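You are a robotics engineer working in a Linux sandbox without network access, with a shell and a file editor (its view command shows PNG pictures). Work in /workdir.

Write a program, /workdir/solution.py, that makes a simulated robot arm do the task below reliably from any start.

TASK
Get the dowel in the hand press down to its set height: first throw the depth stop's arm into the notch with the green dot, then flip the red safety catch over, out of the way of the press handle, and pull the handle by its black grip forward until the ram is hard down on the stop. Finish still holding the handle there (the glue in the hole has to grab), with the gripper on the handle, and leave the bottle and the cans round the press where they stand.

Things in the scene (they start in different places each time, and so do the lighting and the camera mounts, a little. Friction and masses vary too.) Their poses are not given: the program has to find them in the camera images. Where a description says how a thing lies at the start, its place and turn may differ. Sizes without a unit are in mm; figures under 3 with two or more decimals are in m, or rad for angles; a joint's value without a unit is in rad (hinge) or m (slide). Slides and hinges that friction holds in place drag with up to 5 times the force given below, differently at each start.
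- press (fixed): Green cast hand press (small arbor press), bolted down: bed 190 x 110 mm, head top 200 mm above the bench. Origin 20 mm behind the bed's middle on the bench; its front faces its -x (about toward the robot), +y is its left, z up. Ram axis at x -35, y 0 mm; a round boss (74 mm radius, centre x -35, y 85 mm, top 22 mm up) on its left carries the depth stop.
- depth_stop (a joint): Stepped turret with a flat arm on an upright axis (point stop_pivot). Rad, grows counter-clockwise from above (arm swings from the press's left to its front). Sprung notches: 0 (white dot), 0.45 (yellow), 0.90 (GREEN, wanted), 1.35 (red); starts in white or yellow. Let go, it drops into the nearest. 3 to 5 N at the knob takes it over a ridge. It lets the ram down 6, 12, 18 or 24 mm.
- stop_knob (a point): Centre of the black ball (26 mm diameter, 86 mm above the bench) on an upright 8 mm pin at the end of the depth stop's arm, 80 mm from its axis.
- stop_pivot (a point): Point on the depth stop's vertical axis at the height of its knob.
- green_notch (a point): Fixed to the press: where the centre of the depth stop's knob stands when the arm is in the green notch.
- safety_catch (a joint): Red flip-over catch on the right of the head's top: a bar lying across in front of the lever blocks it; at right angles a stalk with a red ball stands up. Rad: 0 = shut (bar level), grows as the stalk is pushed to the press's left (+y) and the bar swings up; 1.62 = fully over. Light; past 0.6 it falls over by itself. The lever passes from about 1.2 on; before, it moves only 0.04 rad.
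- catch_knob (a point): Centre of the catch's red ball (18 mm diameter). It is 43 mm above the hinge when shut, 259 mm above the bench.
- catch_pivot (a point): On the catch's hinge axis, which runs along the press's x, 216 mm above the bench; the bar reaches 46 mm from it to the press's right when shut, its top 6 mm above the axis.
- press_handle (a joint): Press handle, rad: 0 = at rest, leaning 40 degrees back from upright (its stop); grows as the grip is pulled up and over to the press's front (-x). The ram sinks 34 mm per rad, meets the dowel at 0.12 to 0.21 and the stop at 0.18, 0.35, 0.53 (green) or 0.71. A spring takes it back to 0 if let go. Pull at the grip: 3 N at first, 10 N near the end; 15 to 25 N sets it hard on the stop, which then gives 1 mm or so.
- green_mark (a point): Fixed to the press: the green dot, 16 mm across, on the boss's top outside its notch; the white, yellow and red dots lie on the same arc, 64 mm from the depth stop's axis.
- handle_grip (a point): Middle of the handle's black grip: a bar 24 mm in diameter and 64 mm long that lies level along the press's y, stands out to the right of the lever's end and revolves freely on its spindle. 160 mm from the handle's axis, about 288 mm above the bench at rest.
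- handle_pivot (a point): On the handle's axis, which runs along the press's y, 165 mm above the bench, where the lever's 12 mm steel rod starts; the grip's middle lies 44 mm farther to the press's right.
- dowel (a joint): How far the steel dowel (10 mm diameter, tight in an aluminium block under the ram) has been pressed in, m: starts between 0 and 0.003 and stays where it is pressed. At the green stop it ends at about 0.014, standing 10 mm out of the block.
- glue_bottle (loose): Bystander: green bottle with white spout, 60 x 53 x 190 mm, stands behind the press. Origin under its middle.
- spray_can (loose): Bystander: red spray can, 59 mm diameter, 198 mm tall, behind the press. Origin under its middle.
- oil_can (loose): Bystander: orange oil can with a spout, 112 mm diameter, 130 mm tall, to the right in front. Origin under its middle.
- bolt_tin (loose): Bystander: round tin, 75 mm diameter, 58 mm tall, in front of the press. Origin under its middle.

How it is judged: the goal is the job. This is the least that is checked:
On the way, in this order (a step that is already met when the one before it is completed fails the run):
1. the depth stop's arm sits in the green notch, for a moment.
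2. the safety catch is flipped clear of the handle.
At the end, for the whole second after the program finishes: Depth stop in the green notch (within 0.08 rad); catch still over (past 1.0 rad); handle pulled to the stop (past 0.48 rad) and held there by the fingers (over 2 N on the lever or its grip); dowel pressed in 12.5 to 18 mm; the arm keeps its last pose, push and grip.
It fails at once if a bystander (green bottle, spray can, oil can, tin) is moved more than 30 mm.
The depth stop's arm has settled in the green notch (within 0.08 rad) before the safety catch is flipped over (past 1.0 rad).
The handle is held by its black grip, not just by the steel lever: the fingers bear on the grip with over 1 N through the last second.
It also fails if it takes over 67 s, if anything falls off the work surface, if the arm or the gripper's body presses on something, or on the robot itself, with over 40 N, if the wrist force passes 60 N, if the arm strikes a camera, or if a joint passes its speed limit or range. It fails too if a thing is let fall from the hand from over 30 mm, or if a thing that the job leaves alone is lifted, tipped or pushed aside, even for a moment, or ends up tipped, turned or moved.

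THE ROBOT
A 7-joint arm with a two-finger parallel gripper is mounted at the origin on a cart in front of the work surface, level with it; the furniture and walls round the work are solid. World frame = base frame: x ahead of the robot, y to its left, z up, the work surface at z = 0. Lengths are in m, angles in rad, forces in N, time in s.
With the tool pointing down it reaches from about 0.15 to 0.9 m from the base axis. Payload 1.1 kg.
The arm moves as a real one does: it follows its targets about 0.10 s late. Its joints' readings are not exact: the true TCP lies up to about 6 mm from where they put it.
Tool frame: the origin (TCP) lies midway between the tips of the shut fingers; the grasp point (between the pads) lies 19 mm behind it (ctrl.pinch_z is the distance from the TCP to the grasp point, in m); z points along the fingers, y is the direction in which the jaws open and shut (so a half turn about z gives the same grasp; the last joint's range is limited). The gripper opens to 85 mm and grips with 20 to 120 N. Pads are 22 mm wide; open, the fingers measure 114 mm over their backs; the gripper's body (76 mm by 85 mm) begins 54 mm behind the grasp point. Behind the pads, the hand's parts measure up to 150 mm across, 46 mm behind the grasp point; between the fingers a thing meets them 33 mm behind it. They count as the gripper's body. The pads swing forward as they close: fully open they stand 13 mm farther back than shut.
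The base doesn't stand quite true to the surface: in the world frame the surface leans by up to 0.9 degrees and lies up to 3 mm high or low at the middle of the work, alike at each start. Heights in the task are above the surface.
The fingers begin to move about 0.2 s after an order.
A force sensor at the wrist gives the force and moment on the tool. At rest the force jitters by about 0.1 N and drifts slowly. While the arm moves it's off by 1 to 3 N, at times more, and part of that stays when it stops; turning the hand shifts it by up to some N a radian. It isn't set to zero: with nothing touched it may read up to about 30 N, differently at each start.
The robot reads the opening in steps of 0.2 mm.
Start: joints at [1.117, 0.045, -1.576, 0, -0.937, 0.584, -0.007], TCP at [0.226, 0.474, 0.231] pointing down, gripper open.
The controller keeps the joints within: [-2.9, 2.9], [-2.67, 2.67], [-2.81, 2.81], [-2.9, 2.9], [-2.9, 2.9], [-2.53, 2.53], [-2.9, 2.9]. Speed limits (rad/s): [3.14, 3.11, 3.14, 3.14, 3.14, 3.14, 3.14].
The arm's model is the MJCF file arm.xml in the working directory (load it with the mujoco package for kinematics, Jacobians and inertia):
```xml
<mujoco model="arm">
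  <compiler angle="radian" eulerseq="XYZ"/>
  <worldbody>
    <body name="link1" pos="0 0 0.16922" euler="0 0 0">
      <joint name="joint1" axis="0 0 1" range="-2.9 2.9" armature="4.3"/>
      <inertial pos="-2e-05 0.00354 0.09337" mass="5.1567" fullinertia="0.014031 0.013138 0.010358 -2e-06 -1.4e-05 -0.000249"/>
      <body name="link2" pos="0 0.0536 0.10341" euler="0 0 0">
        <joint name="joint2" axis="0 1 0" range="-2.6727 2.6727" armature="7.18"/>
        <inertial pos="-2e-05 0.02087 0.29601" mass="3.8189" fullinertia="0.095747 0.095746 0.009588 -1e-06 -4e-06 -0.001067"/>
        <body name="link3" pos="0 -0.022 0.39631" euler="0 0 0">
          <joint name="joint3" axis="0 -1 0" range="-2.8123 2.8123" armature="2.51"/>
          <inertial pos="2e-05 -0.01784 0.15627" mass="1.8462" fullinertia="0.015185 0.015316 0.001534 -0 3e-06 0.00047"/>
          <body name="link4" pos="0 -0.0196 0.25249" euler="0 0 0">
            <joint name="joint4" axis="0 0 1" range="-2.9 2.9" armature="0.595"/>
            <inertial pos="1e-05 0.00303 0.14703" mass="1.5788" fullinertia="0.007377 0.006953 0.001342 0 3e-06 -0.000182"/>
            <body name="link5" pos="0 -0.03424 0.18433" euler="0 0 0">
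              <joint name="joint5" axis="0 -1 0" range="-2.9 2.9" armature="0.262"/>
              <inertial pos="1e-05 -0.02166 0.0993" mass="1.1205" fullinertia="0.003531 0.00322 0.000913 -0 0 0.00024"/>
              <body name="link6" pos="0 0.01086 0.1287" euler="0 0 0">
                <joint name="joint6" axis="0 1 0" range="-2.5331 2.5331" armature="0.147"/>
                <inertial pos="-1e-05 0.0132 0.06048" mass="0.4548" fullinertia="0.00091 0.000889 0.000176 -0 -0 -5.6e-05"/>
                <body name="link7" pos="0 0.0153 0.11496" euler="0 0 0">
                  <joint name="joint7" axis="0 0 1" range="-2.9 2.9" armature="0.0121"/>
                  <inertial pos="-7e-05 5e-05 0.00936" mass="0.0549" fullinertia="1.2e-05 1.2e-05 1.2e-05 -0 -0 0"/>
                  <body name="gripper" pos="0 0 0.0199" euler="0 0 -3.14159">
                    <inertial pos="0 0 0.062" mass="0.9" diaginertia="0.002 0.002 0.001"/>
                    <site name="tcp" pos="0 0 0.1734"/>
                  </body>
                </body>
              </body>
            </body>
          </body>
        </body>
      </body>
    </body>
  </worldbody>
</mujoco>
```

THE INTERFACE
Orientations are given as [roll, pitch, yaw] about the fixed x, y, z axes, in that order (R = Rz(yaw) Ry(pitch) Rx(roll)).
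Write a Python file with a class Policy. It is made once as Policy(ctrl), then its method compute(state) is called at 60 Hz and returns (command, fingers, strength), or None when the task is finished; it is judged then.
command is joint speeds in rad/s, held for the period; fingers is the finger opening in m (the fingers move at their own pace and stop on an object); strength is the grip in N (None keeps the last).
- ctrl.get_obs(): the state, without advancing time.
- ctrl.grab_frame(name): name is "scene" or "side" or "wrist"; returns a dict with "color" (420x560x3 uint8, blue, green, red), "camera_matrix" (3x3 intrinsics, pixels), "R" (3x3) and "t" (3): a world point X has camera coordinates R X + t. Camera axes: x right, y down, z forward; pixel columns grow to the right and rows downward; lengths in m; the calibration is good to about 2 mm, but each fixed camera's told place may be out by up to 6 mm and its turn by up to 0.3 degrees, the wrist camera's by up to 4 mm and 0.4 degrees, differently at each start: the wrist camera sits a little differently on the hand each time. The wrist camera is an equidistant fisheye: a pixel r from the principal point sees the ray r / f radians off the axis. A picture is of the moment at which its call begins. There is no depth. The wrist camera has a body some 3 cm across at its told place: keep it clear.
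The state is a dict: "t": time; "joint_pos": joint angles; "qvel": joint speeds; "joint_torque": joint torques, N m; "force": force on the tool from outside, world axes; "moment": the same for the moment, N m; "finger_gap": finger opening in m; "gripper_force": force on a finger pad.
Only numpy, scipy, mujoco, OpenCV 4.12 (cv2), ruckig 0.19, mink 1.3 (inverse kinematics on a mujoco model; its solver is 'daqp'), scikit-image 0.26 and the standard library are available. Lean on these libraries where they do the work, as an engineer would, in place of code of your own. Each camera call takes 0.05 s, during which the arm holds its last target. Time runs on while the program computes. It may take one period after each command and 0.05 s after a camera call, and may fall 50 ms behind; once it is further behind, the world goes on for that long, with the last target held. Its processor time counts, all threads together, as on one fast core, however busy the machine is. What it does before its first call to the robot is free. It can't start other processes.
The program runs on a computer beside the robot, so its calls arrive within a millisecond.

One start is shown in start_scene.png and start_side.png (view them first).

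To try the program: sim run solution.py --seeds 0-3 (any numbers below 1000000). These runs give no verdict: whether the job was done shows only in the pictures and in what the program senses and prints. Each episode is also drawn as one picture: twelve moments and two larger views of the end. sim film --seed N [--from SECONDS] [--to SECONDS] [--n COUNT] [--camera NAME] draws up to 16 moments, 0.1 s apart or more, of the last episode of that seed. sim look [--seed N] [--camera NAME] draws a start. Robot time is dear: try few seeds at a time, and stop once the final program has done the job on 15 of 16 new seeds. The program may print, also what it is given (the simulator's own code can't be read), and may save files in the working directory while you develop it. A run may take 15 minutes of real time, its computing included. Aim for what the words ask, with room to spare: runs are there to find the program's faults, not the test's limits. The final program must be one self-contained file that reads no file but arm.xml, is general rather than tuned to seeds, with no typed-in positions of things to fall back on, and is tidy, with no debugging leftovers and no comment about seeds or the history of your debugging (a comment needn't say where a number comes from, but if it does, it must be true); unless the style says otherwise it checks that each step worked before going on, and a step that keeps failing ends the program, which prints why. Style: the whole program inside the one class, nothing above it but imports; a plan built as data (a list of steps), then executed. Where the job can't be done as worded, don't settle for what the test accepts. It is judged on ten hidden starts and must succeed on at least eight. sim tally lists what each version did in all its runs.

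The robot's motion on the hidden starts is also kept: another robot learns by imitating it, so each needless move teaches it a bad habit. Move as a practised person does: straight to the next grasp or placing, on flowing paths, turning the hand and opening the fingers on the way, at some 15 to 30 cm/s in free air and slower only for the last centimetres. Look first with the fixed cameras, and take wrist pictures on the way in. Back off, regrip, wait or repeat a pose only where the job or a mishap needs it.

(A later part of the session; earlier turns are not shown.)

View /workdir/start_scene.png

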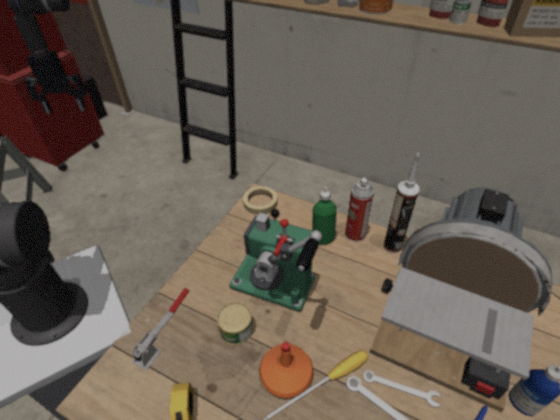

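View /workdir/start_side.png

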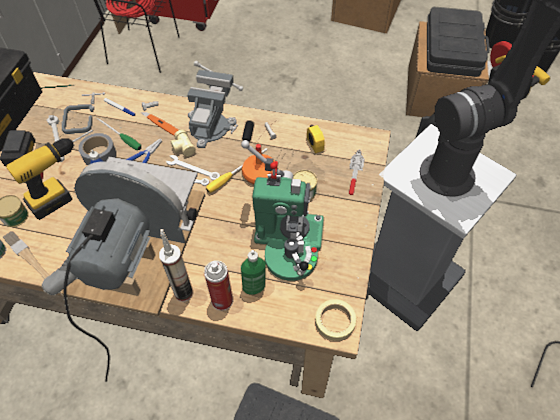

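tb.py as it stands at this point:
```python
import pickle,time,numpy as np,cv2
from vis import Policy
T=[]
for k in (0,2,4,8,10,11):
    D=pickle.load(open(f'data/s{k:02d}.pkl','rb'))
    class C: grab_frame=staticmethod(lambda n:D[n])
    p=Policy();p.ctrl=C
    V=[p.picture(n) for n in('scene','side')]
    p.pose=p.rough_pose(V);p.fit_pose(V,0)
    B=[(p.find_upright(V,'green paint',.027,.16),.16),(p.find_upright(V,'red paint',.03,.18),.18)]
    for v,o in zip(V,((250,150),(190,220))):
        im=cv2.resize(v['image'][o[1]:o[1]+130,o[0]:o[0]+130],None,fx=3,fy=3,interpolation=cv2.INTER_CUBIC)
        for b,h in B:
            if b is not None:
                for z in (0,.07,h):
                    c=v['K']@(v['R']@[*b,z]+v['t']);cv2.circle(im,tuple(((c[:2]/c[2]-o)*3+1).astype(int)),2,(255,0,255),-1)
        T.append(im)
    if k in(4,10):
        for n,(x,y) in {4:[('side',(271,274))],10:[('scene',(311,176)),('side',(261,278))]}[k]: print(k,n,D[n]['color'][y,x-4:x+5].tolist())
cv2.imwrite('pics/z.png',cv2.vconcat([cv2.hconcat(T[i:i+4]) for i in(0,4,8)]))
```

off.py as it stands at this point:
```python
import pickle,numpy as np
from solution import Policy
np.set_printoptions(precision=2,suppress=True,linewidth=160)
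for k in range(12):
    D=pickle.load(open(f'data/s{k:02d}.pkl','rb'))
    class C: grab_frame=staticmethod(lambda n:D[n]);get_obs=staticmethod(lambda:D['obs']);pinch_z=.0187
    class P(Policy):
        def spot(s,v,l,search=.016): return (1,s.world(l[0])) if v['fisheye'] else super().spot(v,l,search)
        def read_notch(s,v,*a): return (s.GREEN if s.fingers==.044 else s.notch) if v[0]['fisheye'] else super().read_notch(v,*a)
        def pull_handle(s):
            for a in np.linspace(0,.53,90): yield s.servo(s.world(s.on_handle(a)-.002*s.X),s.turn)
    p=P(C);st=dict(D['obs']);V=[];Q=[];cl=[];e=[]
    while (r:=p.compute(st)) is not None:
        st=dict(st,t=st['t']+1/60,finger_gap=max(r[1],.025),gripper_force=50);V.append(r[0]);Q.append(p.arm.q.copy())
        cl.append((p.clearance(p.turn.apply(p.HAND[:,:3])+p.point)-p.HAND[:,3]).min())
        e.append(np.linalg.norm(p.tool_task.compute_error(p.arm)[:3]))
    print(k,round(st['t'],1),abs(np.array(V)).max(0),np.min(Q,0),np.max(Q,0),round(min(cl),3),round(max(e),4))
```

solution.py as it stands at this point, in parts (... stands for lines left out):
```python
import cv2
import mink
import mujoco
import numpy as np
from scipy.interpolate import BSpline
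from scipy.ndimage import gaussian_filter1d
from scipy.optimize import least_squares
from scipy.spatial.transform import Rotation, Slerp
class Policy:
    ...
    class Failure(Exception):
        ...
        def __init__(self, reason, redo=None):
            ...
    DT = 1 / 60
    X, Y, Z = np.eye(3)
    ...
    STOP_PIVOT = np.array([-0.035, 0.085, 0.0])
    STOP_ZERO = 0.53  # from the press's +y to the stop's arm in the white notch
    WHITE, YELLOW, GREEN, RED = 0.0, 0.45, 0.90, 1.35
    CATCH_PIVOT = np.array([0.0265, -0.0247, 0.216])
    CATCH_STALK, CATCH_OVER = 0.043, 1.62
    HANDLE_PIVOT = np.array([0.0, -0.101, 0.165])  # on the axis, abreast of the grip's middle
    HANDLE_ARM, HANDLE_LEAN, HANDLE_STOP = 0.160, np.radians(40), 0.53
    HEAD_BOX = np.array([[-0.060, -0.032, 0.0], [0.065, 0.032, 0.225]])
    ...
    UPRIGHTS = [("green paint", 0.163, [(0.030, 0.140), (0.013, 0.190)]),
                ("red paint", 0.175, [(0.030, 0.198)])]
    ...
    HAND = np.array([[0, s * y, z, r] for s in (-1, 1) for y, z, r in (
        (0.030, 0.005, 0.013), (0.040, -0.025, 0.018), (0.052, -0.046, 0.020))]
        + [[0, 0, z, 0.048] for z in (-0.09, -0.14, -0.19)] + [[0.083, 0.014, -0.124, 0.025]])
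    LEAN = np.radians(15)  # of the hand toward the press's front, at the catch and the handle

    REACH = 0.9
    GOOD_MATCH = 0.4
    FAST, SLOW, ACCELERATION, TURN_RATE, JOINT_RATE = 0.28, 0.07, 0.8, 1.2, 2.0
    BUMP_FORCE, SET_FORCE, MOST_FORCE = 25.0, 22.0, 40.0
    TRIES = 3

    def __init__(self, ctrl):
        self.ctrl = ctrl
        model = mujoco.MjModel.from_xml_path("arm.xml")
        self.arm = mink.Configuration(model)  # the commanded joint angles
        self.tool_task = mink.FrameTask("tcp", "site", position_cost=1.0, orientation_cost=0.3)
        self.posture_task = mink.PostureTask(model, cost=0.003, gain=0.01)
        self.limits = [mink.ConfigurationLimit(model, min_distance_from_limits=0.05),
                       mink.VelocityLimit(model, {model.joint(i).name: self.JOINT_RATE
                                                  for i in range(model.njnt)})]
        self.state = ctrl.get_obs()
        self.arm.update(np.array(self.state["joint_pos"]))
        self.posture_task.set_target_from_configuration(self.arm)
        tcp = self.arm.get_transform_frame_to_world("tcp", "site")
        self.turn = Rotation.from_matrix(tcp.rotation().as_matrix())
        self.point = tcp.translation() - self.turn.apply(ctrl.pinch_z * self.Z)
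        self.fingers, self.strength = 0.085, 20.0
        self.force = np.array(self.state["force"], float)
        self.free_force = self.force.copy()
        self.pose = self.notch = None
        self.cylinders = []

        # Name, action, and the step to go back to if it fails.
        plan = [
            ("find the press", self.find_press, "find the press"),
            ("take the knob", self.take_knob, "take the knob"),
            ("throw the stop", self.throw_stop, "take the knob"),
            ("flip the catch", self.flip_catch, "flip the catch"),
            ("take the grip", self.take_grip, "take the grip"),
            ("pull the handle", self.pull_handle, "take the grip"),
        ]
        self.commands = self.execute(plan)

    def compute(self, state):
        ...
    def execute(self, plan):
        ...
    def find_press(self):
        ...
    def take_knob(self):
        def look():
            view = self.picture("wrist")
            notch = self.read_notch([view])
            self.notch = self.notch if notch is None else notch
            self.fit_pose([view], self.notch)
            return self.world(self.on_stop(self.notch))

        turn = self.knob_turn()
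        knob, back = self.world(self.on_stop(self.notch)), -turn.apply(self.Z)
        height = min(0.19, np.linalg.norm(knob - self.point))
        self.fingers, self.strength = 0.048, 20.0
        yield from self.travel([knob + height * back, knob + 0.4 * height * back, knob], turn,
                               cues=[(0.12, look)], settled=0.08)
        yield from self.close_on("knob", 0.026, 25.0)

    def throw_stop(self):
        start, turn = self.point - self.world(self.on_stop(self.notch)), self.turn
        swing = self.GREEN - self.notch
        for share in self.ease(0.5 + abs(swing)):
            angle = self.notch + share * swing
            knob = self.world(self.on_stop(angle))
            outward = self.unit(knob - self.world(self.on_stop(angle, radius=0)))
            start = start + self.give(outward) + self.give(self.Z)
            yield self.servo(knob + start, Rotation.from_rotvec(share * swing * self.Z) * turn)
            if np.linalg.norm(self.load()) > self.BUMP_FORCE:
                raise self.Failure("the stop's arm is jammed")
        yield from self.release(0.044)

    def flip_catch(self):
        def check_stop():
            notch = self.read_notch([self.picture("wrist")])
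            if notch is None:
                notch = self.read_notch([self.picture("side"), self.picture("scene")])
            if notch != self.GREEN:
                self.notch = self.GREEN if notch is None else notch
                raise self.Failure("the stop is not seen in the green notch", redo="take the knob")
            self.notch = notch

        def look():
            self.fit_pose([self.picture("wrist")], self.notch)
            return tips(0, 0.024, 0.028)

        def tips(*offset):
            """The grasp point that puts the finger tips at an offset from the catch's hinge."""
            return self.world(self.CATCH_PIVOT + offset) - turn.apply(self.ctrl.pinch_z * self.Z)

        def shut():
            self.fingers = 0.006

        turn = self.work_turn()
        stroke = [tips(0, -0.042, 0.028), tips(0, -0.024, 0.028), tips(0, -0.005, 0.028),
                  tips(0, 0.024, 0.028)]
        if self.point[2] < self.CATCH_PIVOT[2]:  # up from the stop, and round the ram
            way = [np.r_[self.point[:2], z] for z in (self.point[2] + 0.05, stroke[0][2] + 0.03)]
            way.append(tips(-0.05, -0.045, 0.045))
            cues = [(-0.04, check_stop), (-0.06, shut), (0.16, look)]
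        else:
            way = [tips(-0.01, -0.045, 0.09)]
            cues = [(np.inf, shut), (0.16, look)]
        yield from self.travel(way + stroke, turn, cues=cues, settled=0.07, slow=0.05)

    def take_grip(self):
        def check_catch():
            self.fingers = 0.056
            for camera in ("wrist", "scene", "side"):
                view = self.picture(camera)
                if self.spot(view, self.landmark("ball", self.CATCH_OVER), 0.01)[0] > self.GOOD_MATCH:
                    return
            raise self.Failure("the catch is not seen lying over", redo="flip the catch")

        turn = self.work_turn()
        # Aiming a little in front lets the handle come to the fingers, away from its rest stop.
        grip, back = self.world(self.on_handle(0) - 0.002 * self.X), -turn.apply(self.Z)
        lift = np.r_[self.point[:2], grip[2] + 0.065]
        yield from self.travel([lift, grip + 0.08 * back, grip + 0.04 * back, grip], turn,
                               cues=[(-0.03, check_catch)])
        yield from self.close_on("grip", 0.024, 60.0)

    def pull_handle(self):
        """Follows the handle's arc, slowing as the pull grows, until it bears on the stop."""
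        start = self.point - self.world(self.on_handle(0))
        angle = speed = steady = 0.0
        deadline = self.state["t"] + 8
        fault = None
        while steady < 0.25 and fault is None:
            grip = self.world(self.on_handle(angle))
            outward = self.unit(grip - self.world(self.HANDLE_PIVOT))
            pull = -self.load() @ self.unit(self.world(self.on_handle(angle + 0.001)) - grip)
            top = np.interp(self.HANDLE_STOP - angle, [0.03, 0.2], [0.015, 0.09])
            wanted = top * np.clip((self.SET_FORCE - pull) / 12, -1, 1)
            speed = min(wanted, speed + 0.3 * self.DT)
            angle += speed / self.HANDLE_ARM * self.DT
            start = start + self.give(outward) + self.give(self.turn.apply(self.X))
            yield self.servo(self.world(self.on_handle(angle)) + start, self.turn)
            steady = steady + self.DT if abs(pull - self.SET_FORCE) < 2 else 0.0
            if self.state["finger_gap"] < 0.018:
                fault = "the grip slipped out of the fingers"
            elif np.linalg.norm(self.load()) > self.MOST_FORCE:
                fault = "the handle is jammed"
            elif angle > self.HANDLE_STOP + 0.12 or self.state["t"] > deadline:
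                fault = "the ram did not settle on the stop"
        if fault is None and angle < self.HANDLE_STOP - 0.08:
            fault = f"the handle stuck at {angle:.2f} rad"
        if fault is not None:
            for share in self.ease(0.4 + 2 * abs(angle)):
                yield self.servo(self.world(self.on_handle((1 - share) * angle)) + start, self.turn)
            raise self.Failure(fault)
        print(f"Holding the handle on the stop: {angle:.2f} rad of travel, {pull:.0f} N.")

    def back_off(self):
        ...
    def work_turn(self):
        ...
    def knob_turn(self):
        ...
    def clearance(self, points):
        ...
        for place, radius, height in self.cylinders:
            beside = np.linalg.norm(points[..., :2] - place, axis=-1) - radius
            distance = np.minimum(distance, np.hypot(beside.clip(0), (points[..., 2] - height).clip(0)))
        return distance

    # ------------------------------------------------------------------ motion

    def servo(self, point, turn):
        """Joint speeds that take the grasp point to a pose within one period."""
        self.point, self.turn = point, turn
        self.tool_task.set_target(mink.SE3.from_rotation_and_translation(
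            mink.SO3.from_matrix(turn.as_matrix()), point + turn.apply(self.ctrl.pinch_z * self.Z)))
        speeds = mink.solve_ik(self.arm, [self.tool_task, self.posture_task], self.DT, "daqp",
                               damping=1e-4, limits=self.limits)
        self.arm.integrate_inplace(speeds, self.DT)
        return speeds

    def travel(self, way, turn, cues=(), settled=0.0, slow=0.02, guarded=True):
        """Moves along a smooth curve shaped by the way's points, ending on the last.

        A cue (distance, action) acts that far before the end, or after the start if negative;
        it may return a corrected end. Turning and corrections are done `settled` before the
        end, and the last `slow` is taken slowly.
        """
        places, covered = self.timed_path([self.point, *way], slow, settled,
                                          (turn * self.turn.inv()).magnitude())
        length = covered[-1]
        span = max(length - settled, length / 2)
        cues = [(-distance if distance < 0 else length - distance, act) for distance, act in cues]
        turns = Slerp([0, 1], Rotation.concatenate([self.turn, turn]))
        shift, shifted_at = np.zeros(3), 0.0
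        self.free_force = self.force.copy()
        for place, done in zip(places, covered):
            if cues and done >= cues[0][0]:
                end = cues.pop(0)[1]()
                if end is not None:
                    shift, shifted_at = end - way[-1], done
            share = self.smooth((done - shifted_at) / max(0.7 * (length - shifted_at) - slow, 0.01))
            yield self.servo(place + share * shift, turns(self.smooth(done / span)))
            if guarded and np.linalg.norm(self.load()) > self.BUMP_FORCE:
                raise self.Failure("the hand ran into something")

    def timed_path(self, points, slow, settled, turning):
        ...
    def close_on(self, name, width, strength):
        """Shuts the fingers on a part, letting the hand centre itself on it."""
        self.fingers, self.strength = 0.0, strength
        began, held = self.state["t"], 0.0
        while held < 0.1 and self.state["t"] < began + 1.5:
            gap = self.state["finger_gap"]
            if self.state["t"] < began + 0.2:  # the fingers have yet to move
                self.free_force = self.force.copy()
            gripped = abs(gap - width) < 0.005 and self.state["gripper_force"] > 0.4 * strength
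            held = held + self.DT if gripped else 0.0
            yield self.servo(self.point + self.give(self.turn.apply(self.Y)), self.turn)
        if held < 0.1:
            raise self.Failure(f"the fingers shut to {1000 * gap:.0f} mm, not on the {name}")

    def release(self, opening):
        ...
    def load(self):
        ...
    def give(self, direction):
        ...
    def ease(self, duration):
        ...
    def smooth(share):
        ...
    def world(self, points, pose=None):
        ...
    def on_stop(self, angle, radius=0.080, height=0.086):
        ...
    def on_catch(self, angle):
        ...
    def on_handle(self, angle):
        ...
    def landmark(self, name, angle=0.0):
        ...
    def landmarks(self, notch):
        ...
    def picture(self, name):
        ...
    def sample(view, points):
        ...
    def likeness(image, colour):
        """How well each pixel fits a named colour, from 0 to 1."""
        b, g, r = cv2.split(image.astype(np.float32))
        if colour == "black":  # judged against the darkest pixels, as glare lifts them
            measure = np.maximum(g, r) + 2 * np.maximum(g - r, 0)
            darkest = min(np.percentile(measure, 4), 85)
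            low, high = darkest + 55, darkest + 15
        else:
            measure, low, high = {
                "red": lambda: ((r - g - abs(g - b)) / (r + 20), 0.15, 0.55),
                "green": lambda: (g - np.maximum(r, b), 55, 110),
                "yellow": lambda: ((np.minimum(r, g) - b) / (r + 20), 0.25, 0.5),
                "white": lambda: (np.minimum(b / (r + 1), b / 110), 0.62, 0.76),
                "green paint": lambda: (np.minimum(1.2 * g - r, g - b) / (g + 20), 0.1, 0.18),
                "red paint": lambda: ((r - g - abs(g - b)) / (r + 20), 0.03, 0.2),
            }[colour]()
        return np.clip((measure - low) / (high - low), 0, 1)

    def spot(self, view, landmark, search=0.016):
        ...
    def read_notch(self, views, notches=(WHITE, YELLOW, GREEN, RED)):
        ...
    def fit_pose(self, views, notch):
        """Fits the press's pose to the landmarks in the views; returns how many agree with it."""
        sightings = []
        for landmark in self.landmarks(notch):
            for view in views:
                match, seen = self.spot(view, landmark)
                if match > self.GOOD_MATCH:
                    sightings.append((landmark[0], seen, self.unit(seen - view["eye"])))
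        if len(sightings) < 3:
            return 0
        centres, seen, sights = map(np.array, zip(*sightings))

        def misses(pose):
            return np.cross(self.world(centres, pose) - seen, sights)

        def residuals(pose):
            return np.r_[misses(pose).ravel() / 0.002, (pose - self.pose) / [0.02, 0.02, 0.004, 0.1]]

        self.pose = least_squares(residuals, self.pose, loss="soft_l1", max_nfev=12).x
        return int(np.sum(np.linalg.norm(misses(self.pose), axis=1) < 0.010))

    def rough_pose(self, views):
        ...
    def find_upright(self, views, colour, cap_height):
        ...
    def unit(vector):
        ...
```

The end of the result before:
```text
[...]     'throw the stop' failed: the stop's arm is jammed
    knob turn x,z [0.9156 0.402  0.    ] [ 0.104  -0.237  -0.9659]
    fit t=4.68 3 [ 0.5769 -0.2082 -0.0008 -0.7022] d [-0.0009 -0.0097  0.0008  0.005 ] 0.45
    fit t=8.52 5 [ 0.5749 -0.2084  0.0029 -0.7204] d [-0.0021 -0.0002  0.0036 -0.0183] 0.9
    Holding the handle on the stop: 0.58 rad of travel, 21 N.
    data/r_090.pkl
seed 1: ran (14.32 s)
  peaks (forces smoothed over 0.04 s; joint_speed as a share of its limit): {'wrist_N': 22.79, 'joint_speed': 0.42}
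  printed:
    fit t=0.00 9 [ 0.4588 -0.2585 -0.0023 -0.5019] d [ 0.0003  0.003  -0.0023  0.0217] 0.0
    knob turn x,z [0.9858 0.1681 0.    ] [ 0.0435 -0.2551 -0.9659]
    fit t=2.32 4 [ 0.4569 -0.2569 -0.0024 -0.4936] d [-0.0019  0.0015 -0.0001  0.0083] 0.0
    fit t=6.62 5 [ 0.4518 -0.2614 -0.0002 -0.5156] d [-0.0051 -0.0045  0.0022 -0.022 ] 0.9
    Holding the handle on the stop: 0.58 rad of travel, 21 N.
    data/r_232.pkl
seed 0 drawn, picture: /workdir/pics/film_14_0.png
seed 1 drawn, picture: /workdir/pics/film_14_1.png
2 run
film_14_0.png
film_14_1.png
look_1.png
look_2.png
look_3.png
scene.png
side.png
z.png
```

```bash
cd /workdir; cat > an.py <<'E'
import pickle,sys,numpy as np,cv2
from solution import Policy
np.set_printoptions(precision=1,suppress=True,linewidth=180)
T=[]
for f in sys.argv[1:]:
    L,V,pose,cyl=pickle.load(open(f'data/r_{f}.pkl','rb'));p=Policy.__new__(Policy)
    for t,n,v,po,no in V:
        if n!='wrist':continue
        p.pose=po;im=v['image'].copy();o=[]
        for l in p.landmarks(no)+[p.landmark('knob',.9),p.landmark('ball',1.62)]:
            m,X=p.spot(v,l);o.append('%.2f'%m)
            for Y,c in((p.world(l[0]),(255,255,0)),)+(((X,(255,0,255)),) if m>.4 else ()):
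                q=v['R']@Y+v['t'];r=np.hypot(*q[:2]);u=q[:2]/r*np.arctan2(r,q[2])*v['K'][0,0]+v['K'][:2,2];cv2.circle(im,tuple(np.round(u).astype(int)),2,c,-1)
        print(f,round(t,2),o);cv2.putText(im,f'{f} {t:.1f}',(5,20),0,.6,(255,255,255),2);T.append(im)
while len(T)%3:T.append(T[0]*0)
cv2.imwrite('pics/z.png',cv2.vconcat([cv2.hconcat(T[i:i+3]) for i in range(0,len(T),3)]))
E
cat > lg.py <<'E'
import pickle,sys,numpy as np,mujoco
from solution import Policy
np.set_printoptions(precision=1,suppress=True,linewidth=180)
L,V,pose,cyl=pickle.load(open(f'data/r_{sys.argv[1]}.pkl','rb'));p=Policy.__new__(Policy)
m=mujoco.MjModel.from_xml_path('arm.xml');d=mujoco.MjData(m);loc=lambda v:p.world(v,[0,0,0,-pose[3]])
for s in L[::int(sys.argv[4])]:
    if float(sys.argv[2])<=s['t']<=float(sys.argv[3]):
        d.qpos[:]=s['joint_pos'];mujoco.mj_kinematics(m,d);g=d.site_xpos[0]-.0187*d.site_xmat[0].reshape(3,3)[:,2]
        print('%.2f'%s['t'],loc(s['point']-pose[:3])*1e3,'err',loc(g-s['point'])*1e3,'F',loc(s['load']),'gap %.1f gf %.0f'%(s['finger_gap']*1e3,s['gripper_force']))
print([(round(a['t'],2),round(b['t']-a['t'],3),round(a['cpu'],3)) for a,b in zip(L,L[1:]) if b['t']-a['t']>.02])
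E
python an.py 090 232; python lg.py 232 2 20 6
```

View /workdir/pics/z.png

View /workdir/pics/film_14_1.png

```text
090 2.37 ['0.79', '0.00', '0.00', '0.36', '0.24', '0.81', '0.10', '0.00']
090 4.68 ['0.82', '0.00', '-0.00', '0.60', '0.00', '0.80', '0.20', '0.04']
090 7.62 ['0.07', '0.00', '-0.00', '0.81', '0.52', '0.00', '0.85', '0.00']
090 8.52 ['0.84', '0.81', '0.66', '0.82', '0.05', '0.82', '0.84', '0.00']
090 10.28 ['0.84', '0.21', '0.22', '0.81', '0.03', '0.82', '0.84', '0.80']
232 2.32 ['0.77', '0.00', '0.00', '0.46', '0.78', '0.79', '0.06', '0.00']
232 5.72 ['0.15', '0.00', '0.00', '0.80', '0.63', '0.09', '0.84', '0.00']
232 6.62 ['0.84', '0.80', '0.60', '0.82', '0.00', '0.81', '0.84', '0.00']
232 8.37 ['0.84', '0.24', '0.22', '0.80', '0.01', '0.81', '0.84', '0.79']
2.00 [-183.6  251.1  216.2] err [-24.8  18.1  12. ] F [-1.   0.3  0.2] gap 47.9 gf 0
2.10 [-162.5  234.9  207.4] err [-24.3  17.9  13.7] F [-0.9  0.5  0.1] gap 47.9 gf 0
2.20 [-142.1  219.1  196.5] err [-23.4  17.6  16.1] F [-0.5  1.3 -0.8] gap 47.9 gf 0
2.30 [-122.9  203.9  183. ] err [-22.1  17.1  19. ] F [0.1 0.9 0.9] gap 47.9 gf 0
2.45 [-106.7  189.7  166.1] err [-15.8  12.2  19.4] F [-0.9 -1.2  0.7] gap 47.9 gf 0
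2.55 [-94.7 177.4 145.5] err [-13.5  14.8  27.1] F [-1.3  0.7  0.8] gap 47.9 gf 0
2.65 [-86.  169.  124.8] err [-9.6 10.5 28. ] F [-0.4  0.2  1.5] gap 47.9 gf 0
2.75 [-81.6 164.6 109.6] err [-5.4  5.3 21.9] F [-0.3 -1.2  1.1] gap 47.9 gf 0
2.85 [-79.7 162.4 100.8] err [-2.6  2.2 13.2] F [-0.3 -0.6  0.1] gap 47.9 gf 0
2.95 [-78.4 160.9  94. ] err [-1.7  1.6  9.2] F [-1.5 -0.9  0. ] gap 47.9 gf 0
3.05 [-77.2 159.5  87.4] err [-0.9  2.2  8.9] F [-0.6 -0.5 -0. ] gap 47.9 gf 0
3.15 [-76.6 158.8  84. ] err [-0.1  1.8  5.8] F [-0.8 -0.   0.4] gap 47.9 gf 0
3.25 [-76.6 158.7  83.8] err [0.  0.5 1.4] F [0. 0. 0.] gap 47.9 gf 0
3.35 [-76.6 158.7  83.8] err [0.2 0.4 0.6] F [0. 0. 0.] gap 47.9 gf 0
3.45 [-76.6 158.7  83.8] err [0.4 0.4 0.6] F [-0.1  0.1 -0. ] gap 44.5 gf 0
3.55 [-76.5 158.7  83.8] err [0.8 0.1 0.9] F [ 3.9 -6.   4. ] gap 29.9 gf 9
3.65 [-76.1 158.2  84. ] err [ 2.  -1.4  1.4] F [-2.4  0.3 21. ] gap 24.3 gf 29
3.75 [-76.8 157.8  85.7] err [ 2.7 -1.1 -0.2] F [-3.3  1.8 22.2] gap 24.3 gf 29
3.85 [-79.  156.5  87. ] err [ 4.9  0.2 -1.1] F [ 0.6 -1.5  3.3] gap 24.3 gf 27
3.95 [-82.4 153.8  86.8] err [ 6.7  1.9 -0.9] F [ 4.3 -3.3 -5.4] gap 24.3 gf 27
4.05 [-86.5 150.1  86.6] err [ 7.6  3.2 -0.7] F [ 4.5 -1.4 -4.1] gap 24.3 gf 27
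4.15 [-91.2 145.4  86.4] err [ 8.2  4.5 -0.6] F [ 5.5 -1.2 -3.4] gap 24.3 gf 27
4.25 [-95.7 139.7  86.2] err [ 8.   5.6 -0.5] F [ 4.7 -2.3 -3.7] gap 24.3 gf 27
4.35 [-100.1  133.5   86.2] err [ 7.1  5.7 -0.7] F [ 1.8 -3.   0.1] gap 24.3 gf 27
4.45 [-103.9  126.8   86.2] err [ 6.5  6.2 -0.8] F [ 2.8 -3.5 -2.3] gap 24.3 gf 27
4.55 [-106.8  120.    85.8] err [ 6.3  7.6 -0.4] F [ 7.   0.4 -8.1] gap 24.3 gf 27
4.65 [-108.9  113.4   85.3] err [ 5.3  7.5 -0.2] F [ 5.3  1.3 -5.4] gap 24.3 gf 27
4.75 [-110.4  107.7   85.2] err [ 4.4  6.6 -0.1] F [ 2.8  0.6 -1.7] gap 24.3 gf 27
4.85 [-111.3  103.    85.2] err [ 3.4  4.1 -0.3] F [ 1.3 -1.2 -0.1] gap 24.3 gf 27
4.95 [-111.8   99.9   85.2] err [ 3.   2.6 -0.4] F [ 1.5 -1.7 -2. ] gap 24.3 gf 27
5.05 [-112.    98.5   85.1] err [ 2.6  0.5 -0.4] F [ 1.6 -1.1 -2.1] gap 24.3 gf 27
5.15 [-112.    98.4   85.1] err [ 2.5 -1.1 -0.4] F [ 2.6 -0.4 -2.6] gap 24.3 gf 27
5.25 [-112.    98.4   85.1] err [ 2.4 -1.1 -0.3] F [ 6.5 -2.1 -8.5] gap 24.3 gf 27
5.35 [-112.    98.4   85.1] err [ 1.5 -0.9 -0.4] F [ 1.   0.  -0.6] gap 32.6 gf 0
5.45 [-112.    98.4   86.9] err [ 1.1 -0.3 -1.9] F [-0.1  0.2  0.1] gap 43.9 gf 0
5.55 [-112.    98.4   94.6] err [ 0.  -0.5 -8.6] F [0.5 0.4 0.3] gap 44.1 gf 0
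5.65 [-111.9   98.3  110.6] err [ -3.   -1.1 -19.6] F [-0.4  0.5 -1.5] gap 44.1 gf 0
5.80 [-111.6   97.8  134.4] err [ -0.5   0.7 -17.5] F [-0.2  0.3 -0.1] gap 44.1 gf 0
5.90 [-110.7   96.1  162.1] err [ -1.2   2.1 -28.7] F [-0.7  0.4 -1.4] gap 44.1 gf 0
6.00 [-108.9   92.6  189.8] err [ -2.7   4.  -31. ] F [-1.1 -1.4 -0.5] gap 44.1 gf 0
6.10 [-105.6   86.5  216.9] err [ -3.2   7.2 -29.1] F [0.2 0.4 0.5] gap 38.0 gf 0
6.20 [-100.    76.1  241.7] err [ -5.5  11.9 -26.4] F [-0.9  1.   0.3] gap 23.2 gf 0
6.30 [-91.8  60.9 260.2] err [ -8.3  17.5 -19.4] F [-0.2  0.8  0.2] gap 8.1 gf 0
6.40 [-80.3  40.  272.4] err [-11.6  23.8 -10.4] F [-1.2  1.4  0.6] gap 6.1 gf 0
6.50 [-66.7  16.4 278.3] err [-14.4  27.4  -2. ] F [ 0.3  0.3 -0. ] gap 6.1 gf 0
6.60 [-51.9  -7.4 279.4] err [-17.4  27.5   3.3] F [-1.   0.3  0.3] gap 6.1 gf 0
6.75 [-36.6 -32.5 278. ] err [-15.6  23.4   5.6] F [ 0.  -0.5  0.5] gap 6.1 gf 0
6.85 [-19.5 -55.8 275.1] err [-20.5  27.5   7.6] F [-1.3  1.3 -1.5] gap 6.1 gf 0
6.95 [ -1.7 -65.6 270.3] err [-21.2  13.8  10.2] F [-2.  -1.2  0.4] gap 6.1 gf 0
7.05 [ 13.3 -65.1 265.4] err [-18.6   0.2  10.2] F [ 0.4 -0.9 -0.3] gap 6.1 gf 0
7.15 [ 21.7 -57.8 262.5] err [-11.8  -8.6   7.7] F [-0.8  0.1  0.3] gap 6.1 gf 0
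7.25 [ 22.7 -48.9 262.1] err [-3.2 -9.9  4.1] F [ 0.6 -0.5 -0.8] gap 6.1 gf 0
7.35 [ 22.6 -41.9 262.1] err [-0.6 -7.4  2.7] F [-0.4 -0.5  0.1] gap 6.1 gf 0
7.45 [ 22.4 -34.9 262.1] err [ 0.5 -6.9  2.8] F [-0.1  0.1  0.4] gap 6.1 gf 0
7.55 [ 22.3 -27.9 262.1] err [ 1.2 -7.3  2.6] F [-0.3 -1.2  0.7] gap 6.1 gf 1
7.65 [ 22.1 -20.9 262.1] err [ 0.9 -7.4  1.3] F [ 0.  -0.7  0.1] gap 6.1 gf 0
7.75 [ 21.9 -13.9 262.1] err [ 0.5 -7.4  0.7] F [ 0.2 -0.8  0.6] gap 6.1 gf 0
7.85 [ 21.8  -6.9 262.1] err [ 0.3 -7.5  0.6] F [-0.9 -0.   0.3] gap 6.1 gf 0
7.95 [ 21.7  -1.7 262.1] err [ 0.5 -5.7  0.8] F [0.2 0.1 0.5] gap 6.1 gf 0
8.05 [ 21.7  -0.8 262.1] err [ 0.4 -1.2  0.8] F [0. 0. 0.] gap 6.1 gf 0
8.15 [ 21.7  -0.8 264.4] err [ 0.3  0.4 -1.5] F [ 0.5 -0.3  0.2] gap 6.1 gf 0
8.25 [ 21.8  -1.1 273.6] err [  0.2   0.5 -10.2] F [ 0.2 -0.4 -0.4] gap 6.1 gf 0
8.35 [ 22.8  -2.8 290.8] err [ -1.5   2.3 -20.8] F [-0.1 -0.9 -1.1] gap 6.1 gf 0
8.50 [ 26.3  -8.7 314.3] err [ -2.    6.5 -21.1] F [ 1.1  0.  -0.5] gap 6.1 gf 0
8.60 [ 33.1 -20.2 334.9] err [ -7.6  12.2 -22.4] F [-1.1  0.9 -1.8] gap 6.1 gf 0
8.70 [ 42.8 -36.2 348.1] err [ -9.7  16.7 -10.8] F [ 0.2 -0.1 -0.2] gap 16.9 gf 0
8.80 [ 55.3 -56.4 353.8] err [-13.   21.5  -0.9] F [ 1.  -0.2  0.7] gap 31.7 gf 0
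8.90 [ 69.2 -77.5 351.7] err [-16.2  23.1   7.4] F [ 0.  -1.3 -0.2] gap 46.8 gf 0
9.00 [ 80.1 -91.7 343.4] err [-13.3  16.   14.5] F [ 0.6 -1.6  0.1] gap 56.0 gf 0
9.10 [ 88.3 -98.7 328.9] err [-10.5   7.2  20.7] F [ 1.3 -1.9  0.3] gap 56.0 gf 0
9.20 [  93.6 -100.6  313.6] err [-6.6  1.6 22.7] F [ 0.8 -0.7  1. ] gap 56.0 gf 0
9.30 [  96.2 -100.9  304.7] err [-2.5  0.1 15.8] F [ 1.2 -0.   0. ] gap 56.0 gf 0
9.40 [  98.1 -101.   297.9] err [-2.4  0.   9.8] F [ 0.1 -0.9 -1. ] gap 56.0 gf 0
9.50 [  99.9 -101.   291.3] err [-2.  -0.4  9.2] F [ 0.4 -0.5 -0.4] gap 56.0 gf 0
9.60 [ 100.8 -101.   287.8] err [-0.9 -0.8  6.3] F [ 0.1 -0.1  0.5] gap 56.0 gf 0
9.70 [ 100.8 -101.   287.6] err [-0.3 -0.9  1.7] F [0. 0. 0.] gap 56.0 gf 0
9.80 [ 100.8 -101.   287.6] err [-0.  -0.9  0.9] F [0. 0. 0.] gap 56.0 gf 0
9.90 [ 100.8 -101.   287.6] err [ 0.2 -0.8  0.9] F [-0.  -0.1 -0.2] gap 52.4 gf 0
10.00 [ 100.8 -101.   287.6] err [ 0.3 -0.6  1. ] F [-0.1  0.1 -0.5] gap 37.8 gf 0
10.10 [ 101.3 -101.   287.7] err [ 4.3 -0.7  2.7] F [ 5.7 -0.1  7.5] gap 23.2 gf 42
10.20 [ 102.  -101.   287.9] err [ 3.9 -0.6  2.4] F [ 7.6 -1.3  3.6] gap 22.7 gf 64
10.30 [ 101.1 -101.   289.5] err [ 5.1 -0.6  0.6] F [ 8.8 -1.5  4.1] gap 22.7 gf 64
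10.40 [  97.7 -101.   292.9] err [ 8.5 -0.6 -2.8] F [ 7.8 -1.3  3.2] gap 22.7 gf 64
10.50 [  91.7 -101.1  297.8] err [12.8 -0.3 -6.1] F [ 7.  -6.1 -1. ] gap 22.7 gf 64
10.60 [  84.1 -101.8  302.7] err [14.5  0.2 -6.7] F [ 5.5 -8.  -3.2] gap 22.7 gf 64
10.70 [  76.3 -102.2  307.2] err [14.8  0.2 -6.2] F [ 5.  -5.1 -2.3] gap 22.7 gf 63
10.80 [  68.3 -102.4  311.3] err [15.2  0.  -5.6] F [ 7.2 -2.9 -6.7] gap 22.7 gf 63
10.90 [  60.2 -102.5  314.8] err [15.9 -0.1 -5.2] F [ 8.8 -3.5 -6.3] gap 22.7 gf 63
11.00 [  52.6 -102.6  317.6] err [15.4 -0.2 -4.3] F [ 9.6 -4.2 -6.3] gap 22.7 gf 63
11.10 [  46.5 -102.9  319.4] err [14.  -0.2 -3.2] F [ 8.9 -4.4 -6.3] gap 22.7 gf 63
11.20 [  41.8 -103.1  320.6] err [12.2 -0.2 -2.2] F [ 9.4 -4.1 -6.2] gap 22.7 gf 63
11.30 [  38.2 -103.3  321.4] err [10.9 -0.2 -1.5] F [ 9.7 -3.8 -6. ] gap 22.7 gf 63
11.40 [  35.4 -103.4  321.9] err [10.  -0.2 -1. ] F [10.4 -3.5 -5.6] gap 22.7 gf 63
11.50 [  33.4 -103.6  322.2] err [ 9.2 -0.1 -0.7] F [10.5 -3.7 -5.3] gap 22.7 gf 63
11.60 [  31.7 -103.8  322.5] err [ 8.7 -0.  -0.5] F [10.3 -3.4 -4.8] gap 22.7 gf 63
11.70 [  30.4 -103.9  322.7] err [ 8.4  0.1 -0.3] F [10.5 -3.6 -4.9] gap 22.7 gf 63
11.80 [  29.1 -104.   322.9] err [ 8.4  0.2 -0.2] F [10.7 -2.9 -4.5] gap 22.7 gf 63
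11.90 [  27.7 -104.1  323.1] err [ 8.5  0.2 -0.2] F [10.6 -2.8 -4.1] gap 22.7 gf 63
12.00 [  26.5 -104.2  323.3] err [ 8.5  0.3 -0.2] F [11.4 -2.9 -4.4] gap 22.7 gf 63
12.10 [  25.2 -104.3  323.5] err [ 8.5  0.3 -0.1] F [11.2 -2.4 -4.5] gap 22.7 gf 63
12.20 [  23.9 -104.3  323.7] err [ 8.6  0.3 -0. ] F [11.  -2.3 -4.1] gap 22.7 gf 63
12.30 [  22.6 -104.3  323.8] err [8.7 0.2 0. ] F [11.1 -2.2 -3.8] gap 22.7 gf 63
12.40 [  21.4 -104.4  323.8] err [9.  0.3 0.1] F [13.6 -2.5 -6.2] gap 22.7 gf 63
12.50 [  20.6 -104.4  323.7] err [9.5 0.3 0.4] F [15.9 -2.3 -7.1] gap 22.7 gf 63
12.60 [  20.1 -104.4  323.4] err [9.7 0.3 0.6] F [17.8 -2.1 -7.5] gap 22.7 gf 62
12.70 [  19.7 -104.4  323.2] err [10.   0.3  0.9] F [18.9 -2.2 -7.1] gap 22.7 gf 62
12.80 [  19.4 -104.5  323. ] err [10.1  0.3  1.1] F [19.7 -2.2 -6.9] gap 22.7 gf 62
12.90 [  19.3 -104.5  322.8] err [10.2  0.4  1.3] F [20.4 -2.  -6.5] gap 22.7 gf 62
13.00 [  19.1 -104.5  322.6] err [10.3  0.4  1.5] F [20.9 -2.2 -6.1] gap 22.7 gf 63
[(0.0, 0.117, 0.086), (2.32, 0.067, 0.016), (5.72, 0.067, 0.01), (6.62, 0.067, 0.01), (8.37, 0.067, 0.004)]
```

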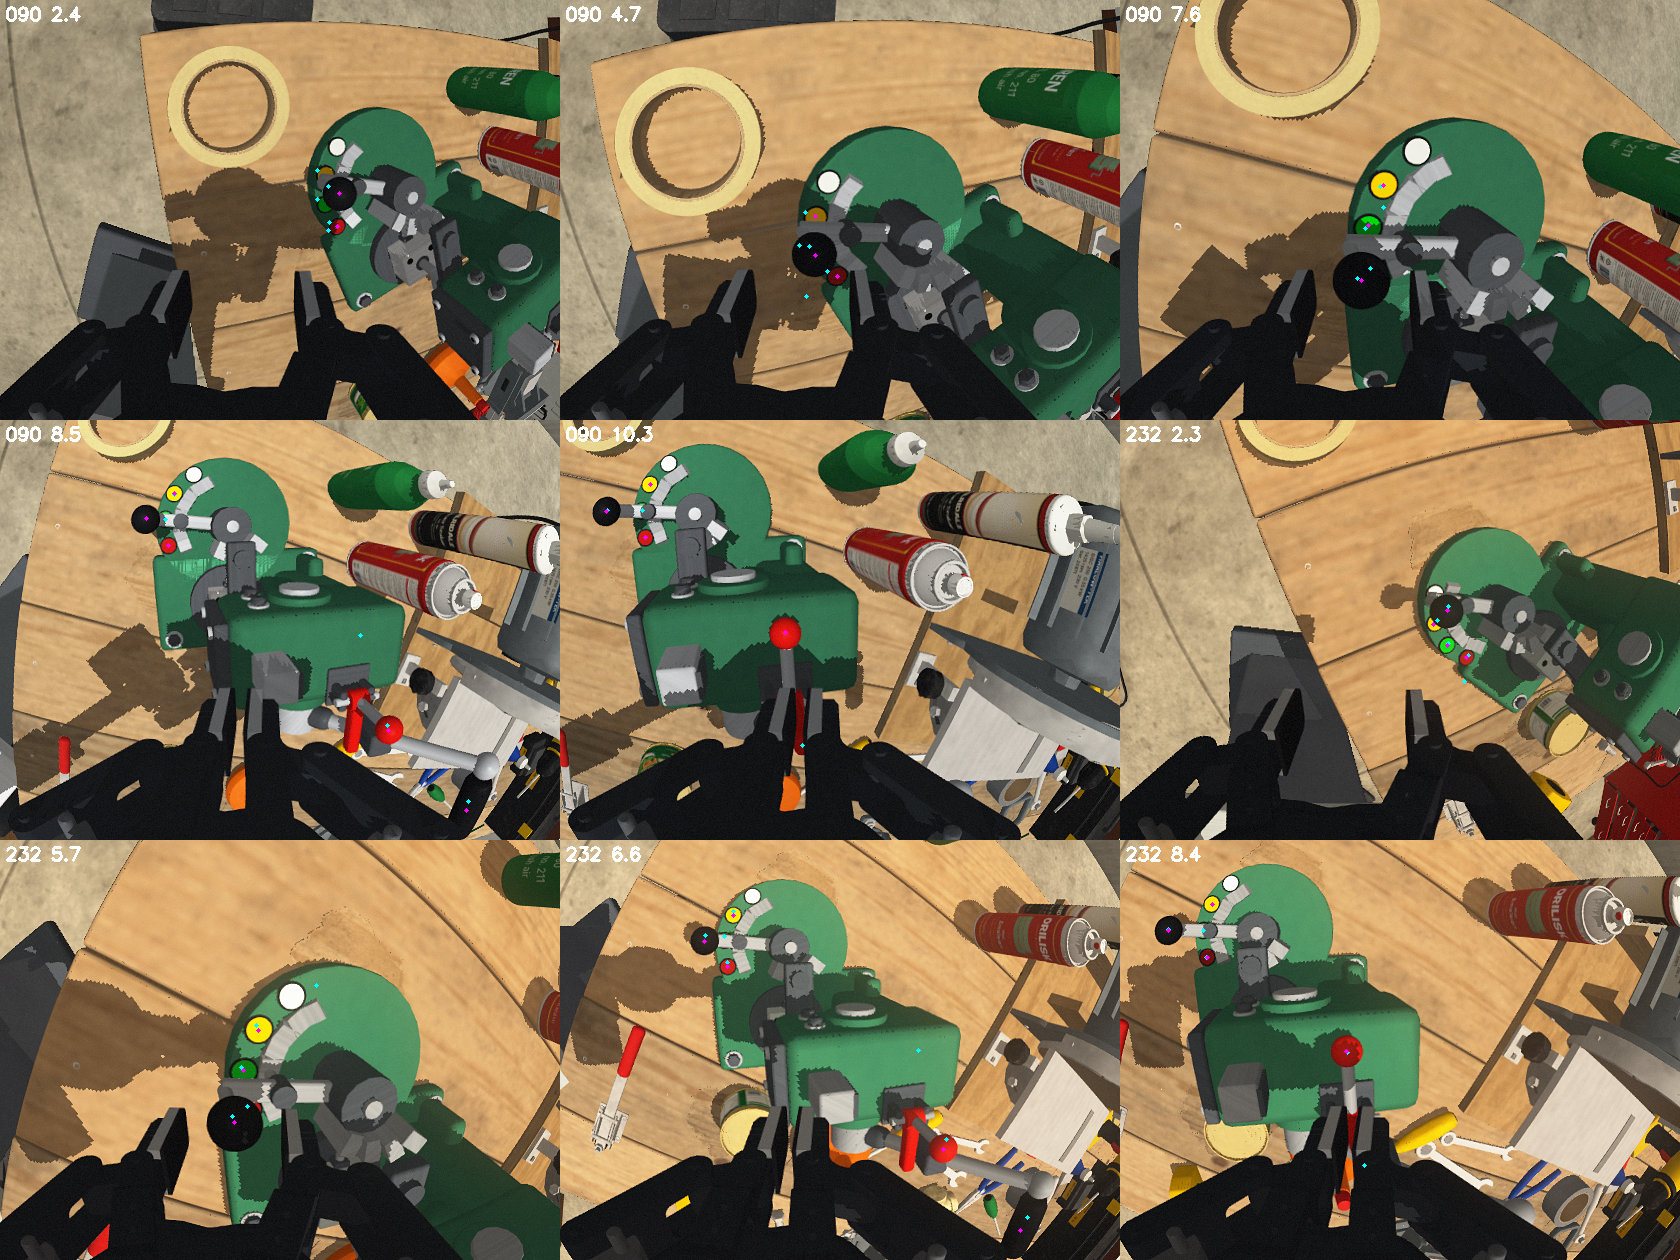

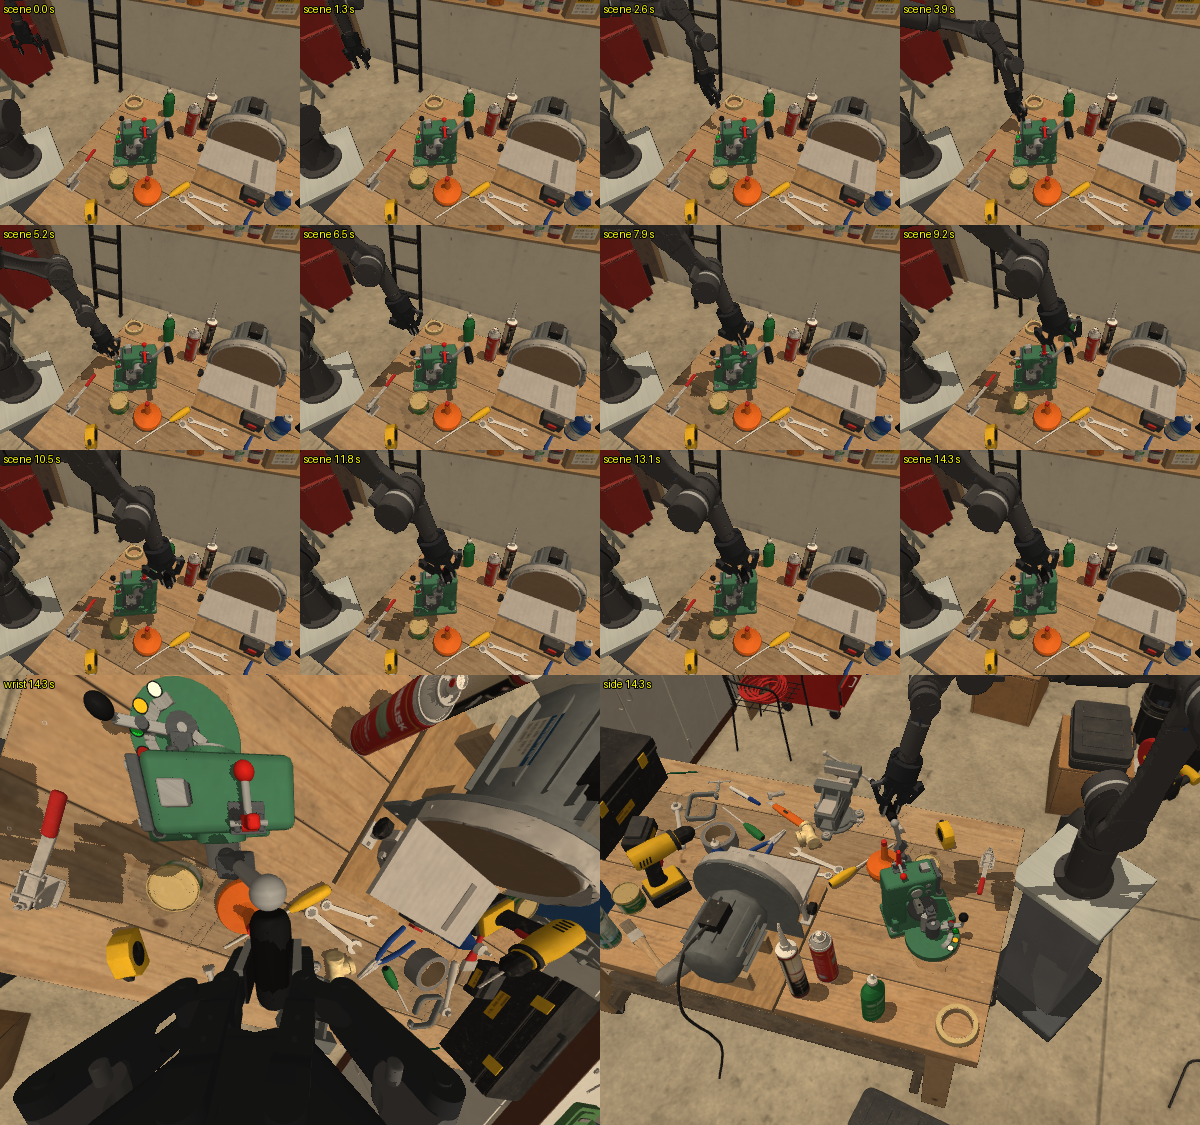

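```bash
cd /workdir; cat > ed.py <<'E'
def edit(pairs,f='solution.py'):
    s=open(f).read()
    for a,b in pairs:
        assert s.count(a)==1,(s.count(a),a)
        s=s.replace(a,b)
    open(f,'w').write(s)
E
python - <<'E'
from ed import edit
edit([
("if len(sightings) < 3:","if not sightings:"),
('"green": lambda: (g - np.maximum(r, b), 55, 110)','"green": lambda: ((g - np.maximum(r, b)) / (g + 20), 0.3, 0.45)'),
('''        def check_stop():
            notch = self.read_notch([self.picture("wrist")])
''','''        def look():
            view = self.picture("wrist")
            notch = self.read_notch([view])
'''),
('''            self.notch = notch

        def look():
            self.fit_pose([self.picture("wrist")], self.notch)
''','''            self.notch = notch
            self.fit_pose([view], notch)
'''),
("(-0.04, check_stop), ",""),
('''        # Aiming a little in front lets the handle come to the fingers, away from its rest stop.
        grip, back = self.world(self.on_handle(0) - 0.002 * self.X)''','''        grip, back = self.world(self.on_handle(0))'''),
("(-0.03, check_catch)","(-0.012, check_catch)"),
("0.8, 1.2, 2.0","0.8, 0.9, 2.2"),("25.0, 22.0, 40.0","25.0, 21.0, 40.0"),
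('0.026, 25.0','0.026, 20.0'),
('''> self.BUMP_FORCE:
                raise self.Failure("the stop's''','''> self.MOST_FORCE:
                raise self.Failure("the stop's'''),
("            yield self.servo(self.point + self.give(self.turn.apply(self.Y)), self.turn)",
"            across, along = self.turn.apply([self.Y, self.Z])\n            yield self.servo(self.point + self.give(across) + self.give(along), self.turn)"),
("        self.tool_task = ","        self.sensed = mink.Configuration(model)\n        self.tool_task = "),
('''        tcp = self.arm.get_transform_frame_to_world("tcp", "site")
        self.turn = Rotation.from_matrix(tcp.rotation().as_matrix())
        self.point = tcp.translation() - self.turn.apply(ctrl.pinch_z * self.Z)
''','''        self.point, self.turn = self.sensed_pose()  # the commanded pose of the grasp point
'''),
('''    def servo(self''','''    def sensed_pose(self):
        """Place of the grasp point and turn of the hand, by the joints' readings."""
        self.sensed.update(np.array(self.state["joint_pos"]))
        tcp = self.sensed.get_transform_frame_to_world("tcp", "site")
        turn = Rotation.from_matrix(tcp.rotation().as_matrix())
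        return tcp.translation() - turn.apply(self.ctrl.pinch_z * self.Z), turn

    def servo(self'''),
('''        angle = speed = steady = 0.0
''','''        rest = self.sensed_pose()[0]
        angle = speed = steady = 0.0
'''),
('''            top = np.interp(self.HANDLE_STOP - angle, [0.03, 0.2], [0.015, 0.09])
            wanted = top * np.clip((self.SET_FORCE - pull) / 12, -1, 1)
''','''            # The arm lags and flexes, so the handle is behind the commanded angle.
            chord = np.linalg.norm(self.sensed_pose()[0] - rest)
            reached = 2 * np.arcsin(chord / (2 * self.HANDLE_ARM))
            top = np.interp(self.HANDLE_STOP - reached, [0.03, 0.22], [0.016, 0.10])
            wanted = top * np.clip((self.SET_FORCE - pull) / 10, -1, 1)
'''),
("elif angle > self.HANDLE_STOP + 0.12","elif reached > self.HANDLE_STOP + 0.08"),
("angle < self.HANDLE_STOP - 0.08","reached < self.HANDLE_STOP - 0.06"),
("stuck at {angle","stuck at {reached"),("stop: {angle","stop: {reached"),
])
E
sed -i 's/s.fingers==.044/s.fingers==.006/' off.py; python off.py | cut -c1-50,130-; cat solution.py dbg_tail.txt > dbg.py; sim run dbg.py --seeds 2-5
```

```text
0 10.2 [0.61 0.38 0.45 0.18 0.25 0.35 0.86] [-0.5 1] 0.011 0.0
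1 10.6 [0.71 0.53 0.55 0.3  0.33 0.38 1.38] [-0.747] 0.011 0.0
2 11.2 [0.55 0.61 0.52 1.37 1.13 1.38 2.2 ] [-0.663] 0.008 0.0067
3 10.6 [0.67 0.35 0.42 0.15 0.26 0.32 0.87] [-0.5 5] 0.011 0.0
4 9.9 [0.67 0.59 0.59 0.34 0.35 0.39 1.25] [-0.51 ] 0.011 0.0
5 10.8 [0.6  0.39 0.45 0.14 0.24 0.31 0.86] [-0.5 7] 0.011 0.0
6 10.1 [0.79 0.39 0.47 0.19 0.31 0.35 0.87] [-0.7 1] 0.011 0.0
7 10.8 [0.61 0.42 0.51 0.28 0.34 0.51 0.99] [-0.569] 0.011 0.0
8 10.0 [0.7  0.38 0.47 0.2  0.28 0.35 0.87] [-0.511] 0.011 0.0
9 10.2 [0.7  0.4  0.48 0.18 0.3  0.35 0.92] [-0.671] 0.011 0.0
10 10.0 [0.72 0.4  0.48 0.2  0.29 0.35 0.91] [-0.501] 0.011 0.0
11 10.8 [0.57 0.43 0.6  0.7  0.37 0.57 1.6 ] [-0.651] 0.011 0.0
seed 2: ran (14.17 s)
  peaks (forces smoothed over 0.04 s; joint_speed as a share of its limit): {'wrist_N': 23.06, 'joint_speed': 0.68}
  printed:
    fit t=0.00 9 [ 0.5579 -0.3125 -0.0108 -1.2656] d [-0.0067 -0.0055 -0.0108 -0.009 ] 0.0
    knob turn x,z [ 0.8051 -0.2358  0.5442] [ 0.4613 -0.3278 -0.8245]
    fit t=2.95 4 [ 0.5492 -0.3226 -0.0089 -1.2823] d [-0.0087 -0.0102  0.002  -0.0167] 0.0
    fit t=7.22 4 [ 0.5465 -0.3241 -0.0005 -1.273 ] d [-0.0027 -0.0015  0.0083  0.0093] 0.9
    Holding the handle on the stop: 0.54 rad of travel, 20 N.
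    data/r_339.pkl
seed 3: ran (13.52 s)
  peaks (forces smoothed over 0.04 s; joint_speed as a share of its limit): {'wrist_N': 21.33, 'joint_speed': 0.27}
  printed:
    fit t=0.00 8 [ 0.5062 -0.1705 -0.0014 -1.0176] d [ 0.0007  0.0009 -0.0014  0.0296] 0.0
    knob turn x,z [ 0.9405 -0.3399 -0.    ] [-0.088  -0.2434 -0.9659]
    fit t=2.38 4 [ 0.5067 -0.1727 -0.0014 -1.0105] d [ 0.0006 -0.0022 -0.      0.0071] 0.0
    fit t=6.65 5 [ 0.5051 -0.1722  0.0032 -1.0253] d [-0.0017  0.0005  0.0046 -0.0148] 0.9
    Holding the handle on the stop: 0.54 rad of travel, 20 N.
    data/r_848.pkl
seed 4: ran (12.97 s)
  peaks (forces smoothed over 0.04 s; joint_speed as a share of its limit): {'wrist_N': 21.46, 'joint_speed': 0.38}
  printed:
    fit t=0.00 11 [ 0.5319 -0.1532 -0.0014 -0.0963] d [ 0.0033 -0.0021 -0.0014  0.0084] 0.45
    knob turn x,z [ 0.5195  0.8545 -0.    ] [ 0.2211 -0.1345 -0.9659]
    fit t=2.07 3 [ 0.5371 -0.1527 -0.001  -0.0868] d [0.0052 0.0005 0.0004 0.0095] 0.45
    fit t=5.88 5 [ 0.5333 -0.1572 -0.0013 -0.1075] d [-0.0037 -0.0045 -0.0003 -0.0208] 0.9
    Holding the handle on the stop: 0.54 rad of travel, 21 N.
    data/r_221.pkl
seed 5: ran (13.7 s)
  peaks (forces smoothed over 0.04 s; joint_speed as a share of its limit): {'wrist_N': 21.05, 'joint_speed': 0.26}
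  printed:
    fit t=0.00 8 [ 0.5368 -0.1956 -0.0011 -1.1049] d [-0.0001 -0.0006 -0.0011 -0.0228] 0.0
    knob turn x,z [ 0.9073 -0.4206  0.    ] [-0.1089 -0.2348 -0.9659]
    fit t=2.57 4 [ 0.5379 -0.1997 -0.0013 -1.1144] d [ 0.0012 -0.004  -0.0001 -0.0095] 0.0
    fit t=6.83 5 [ 0.5385 -0.1976  0.0001 -1.1247] d [ 0.0006  0.002   0.0013 -0.0103] 0.9
    Holding the handle on the stop: 0.54 rad of travel, 20 N.
    data/r_978.pkl
seed 2 drawn, picture: /workdir/pics/film_18_2.png
seed 3 drawn, picture: /workdir/pics/film_18_3.png
seed 4 drawn, picture: /workdir/pics/film_18_4.png
seed 5 drawn, picture: /workdir/pics/film_18_5.png
4 run
```

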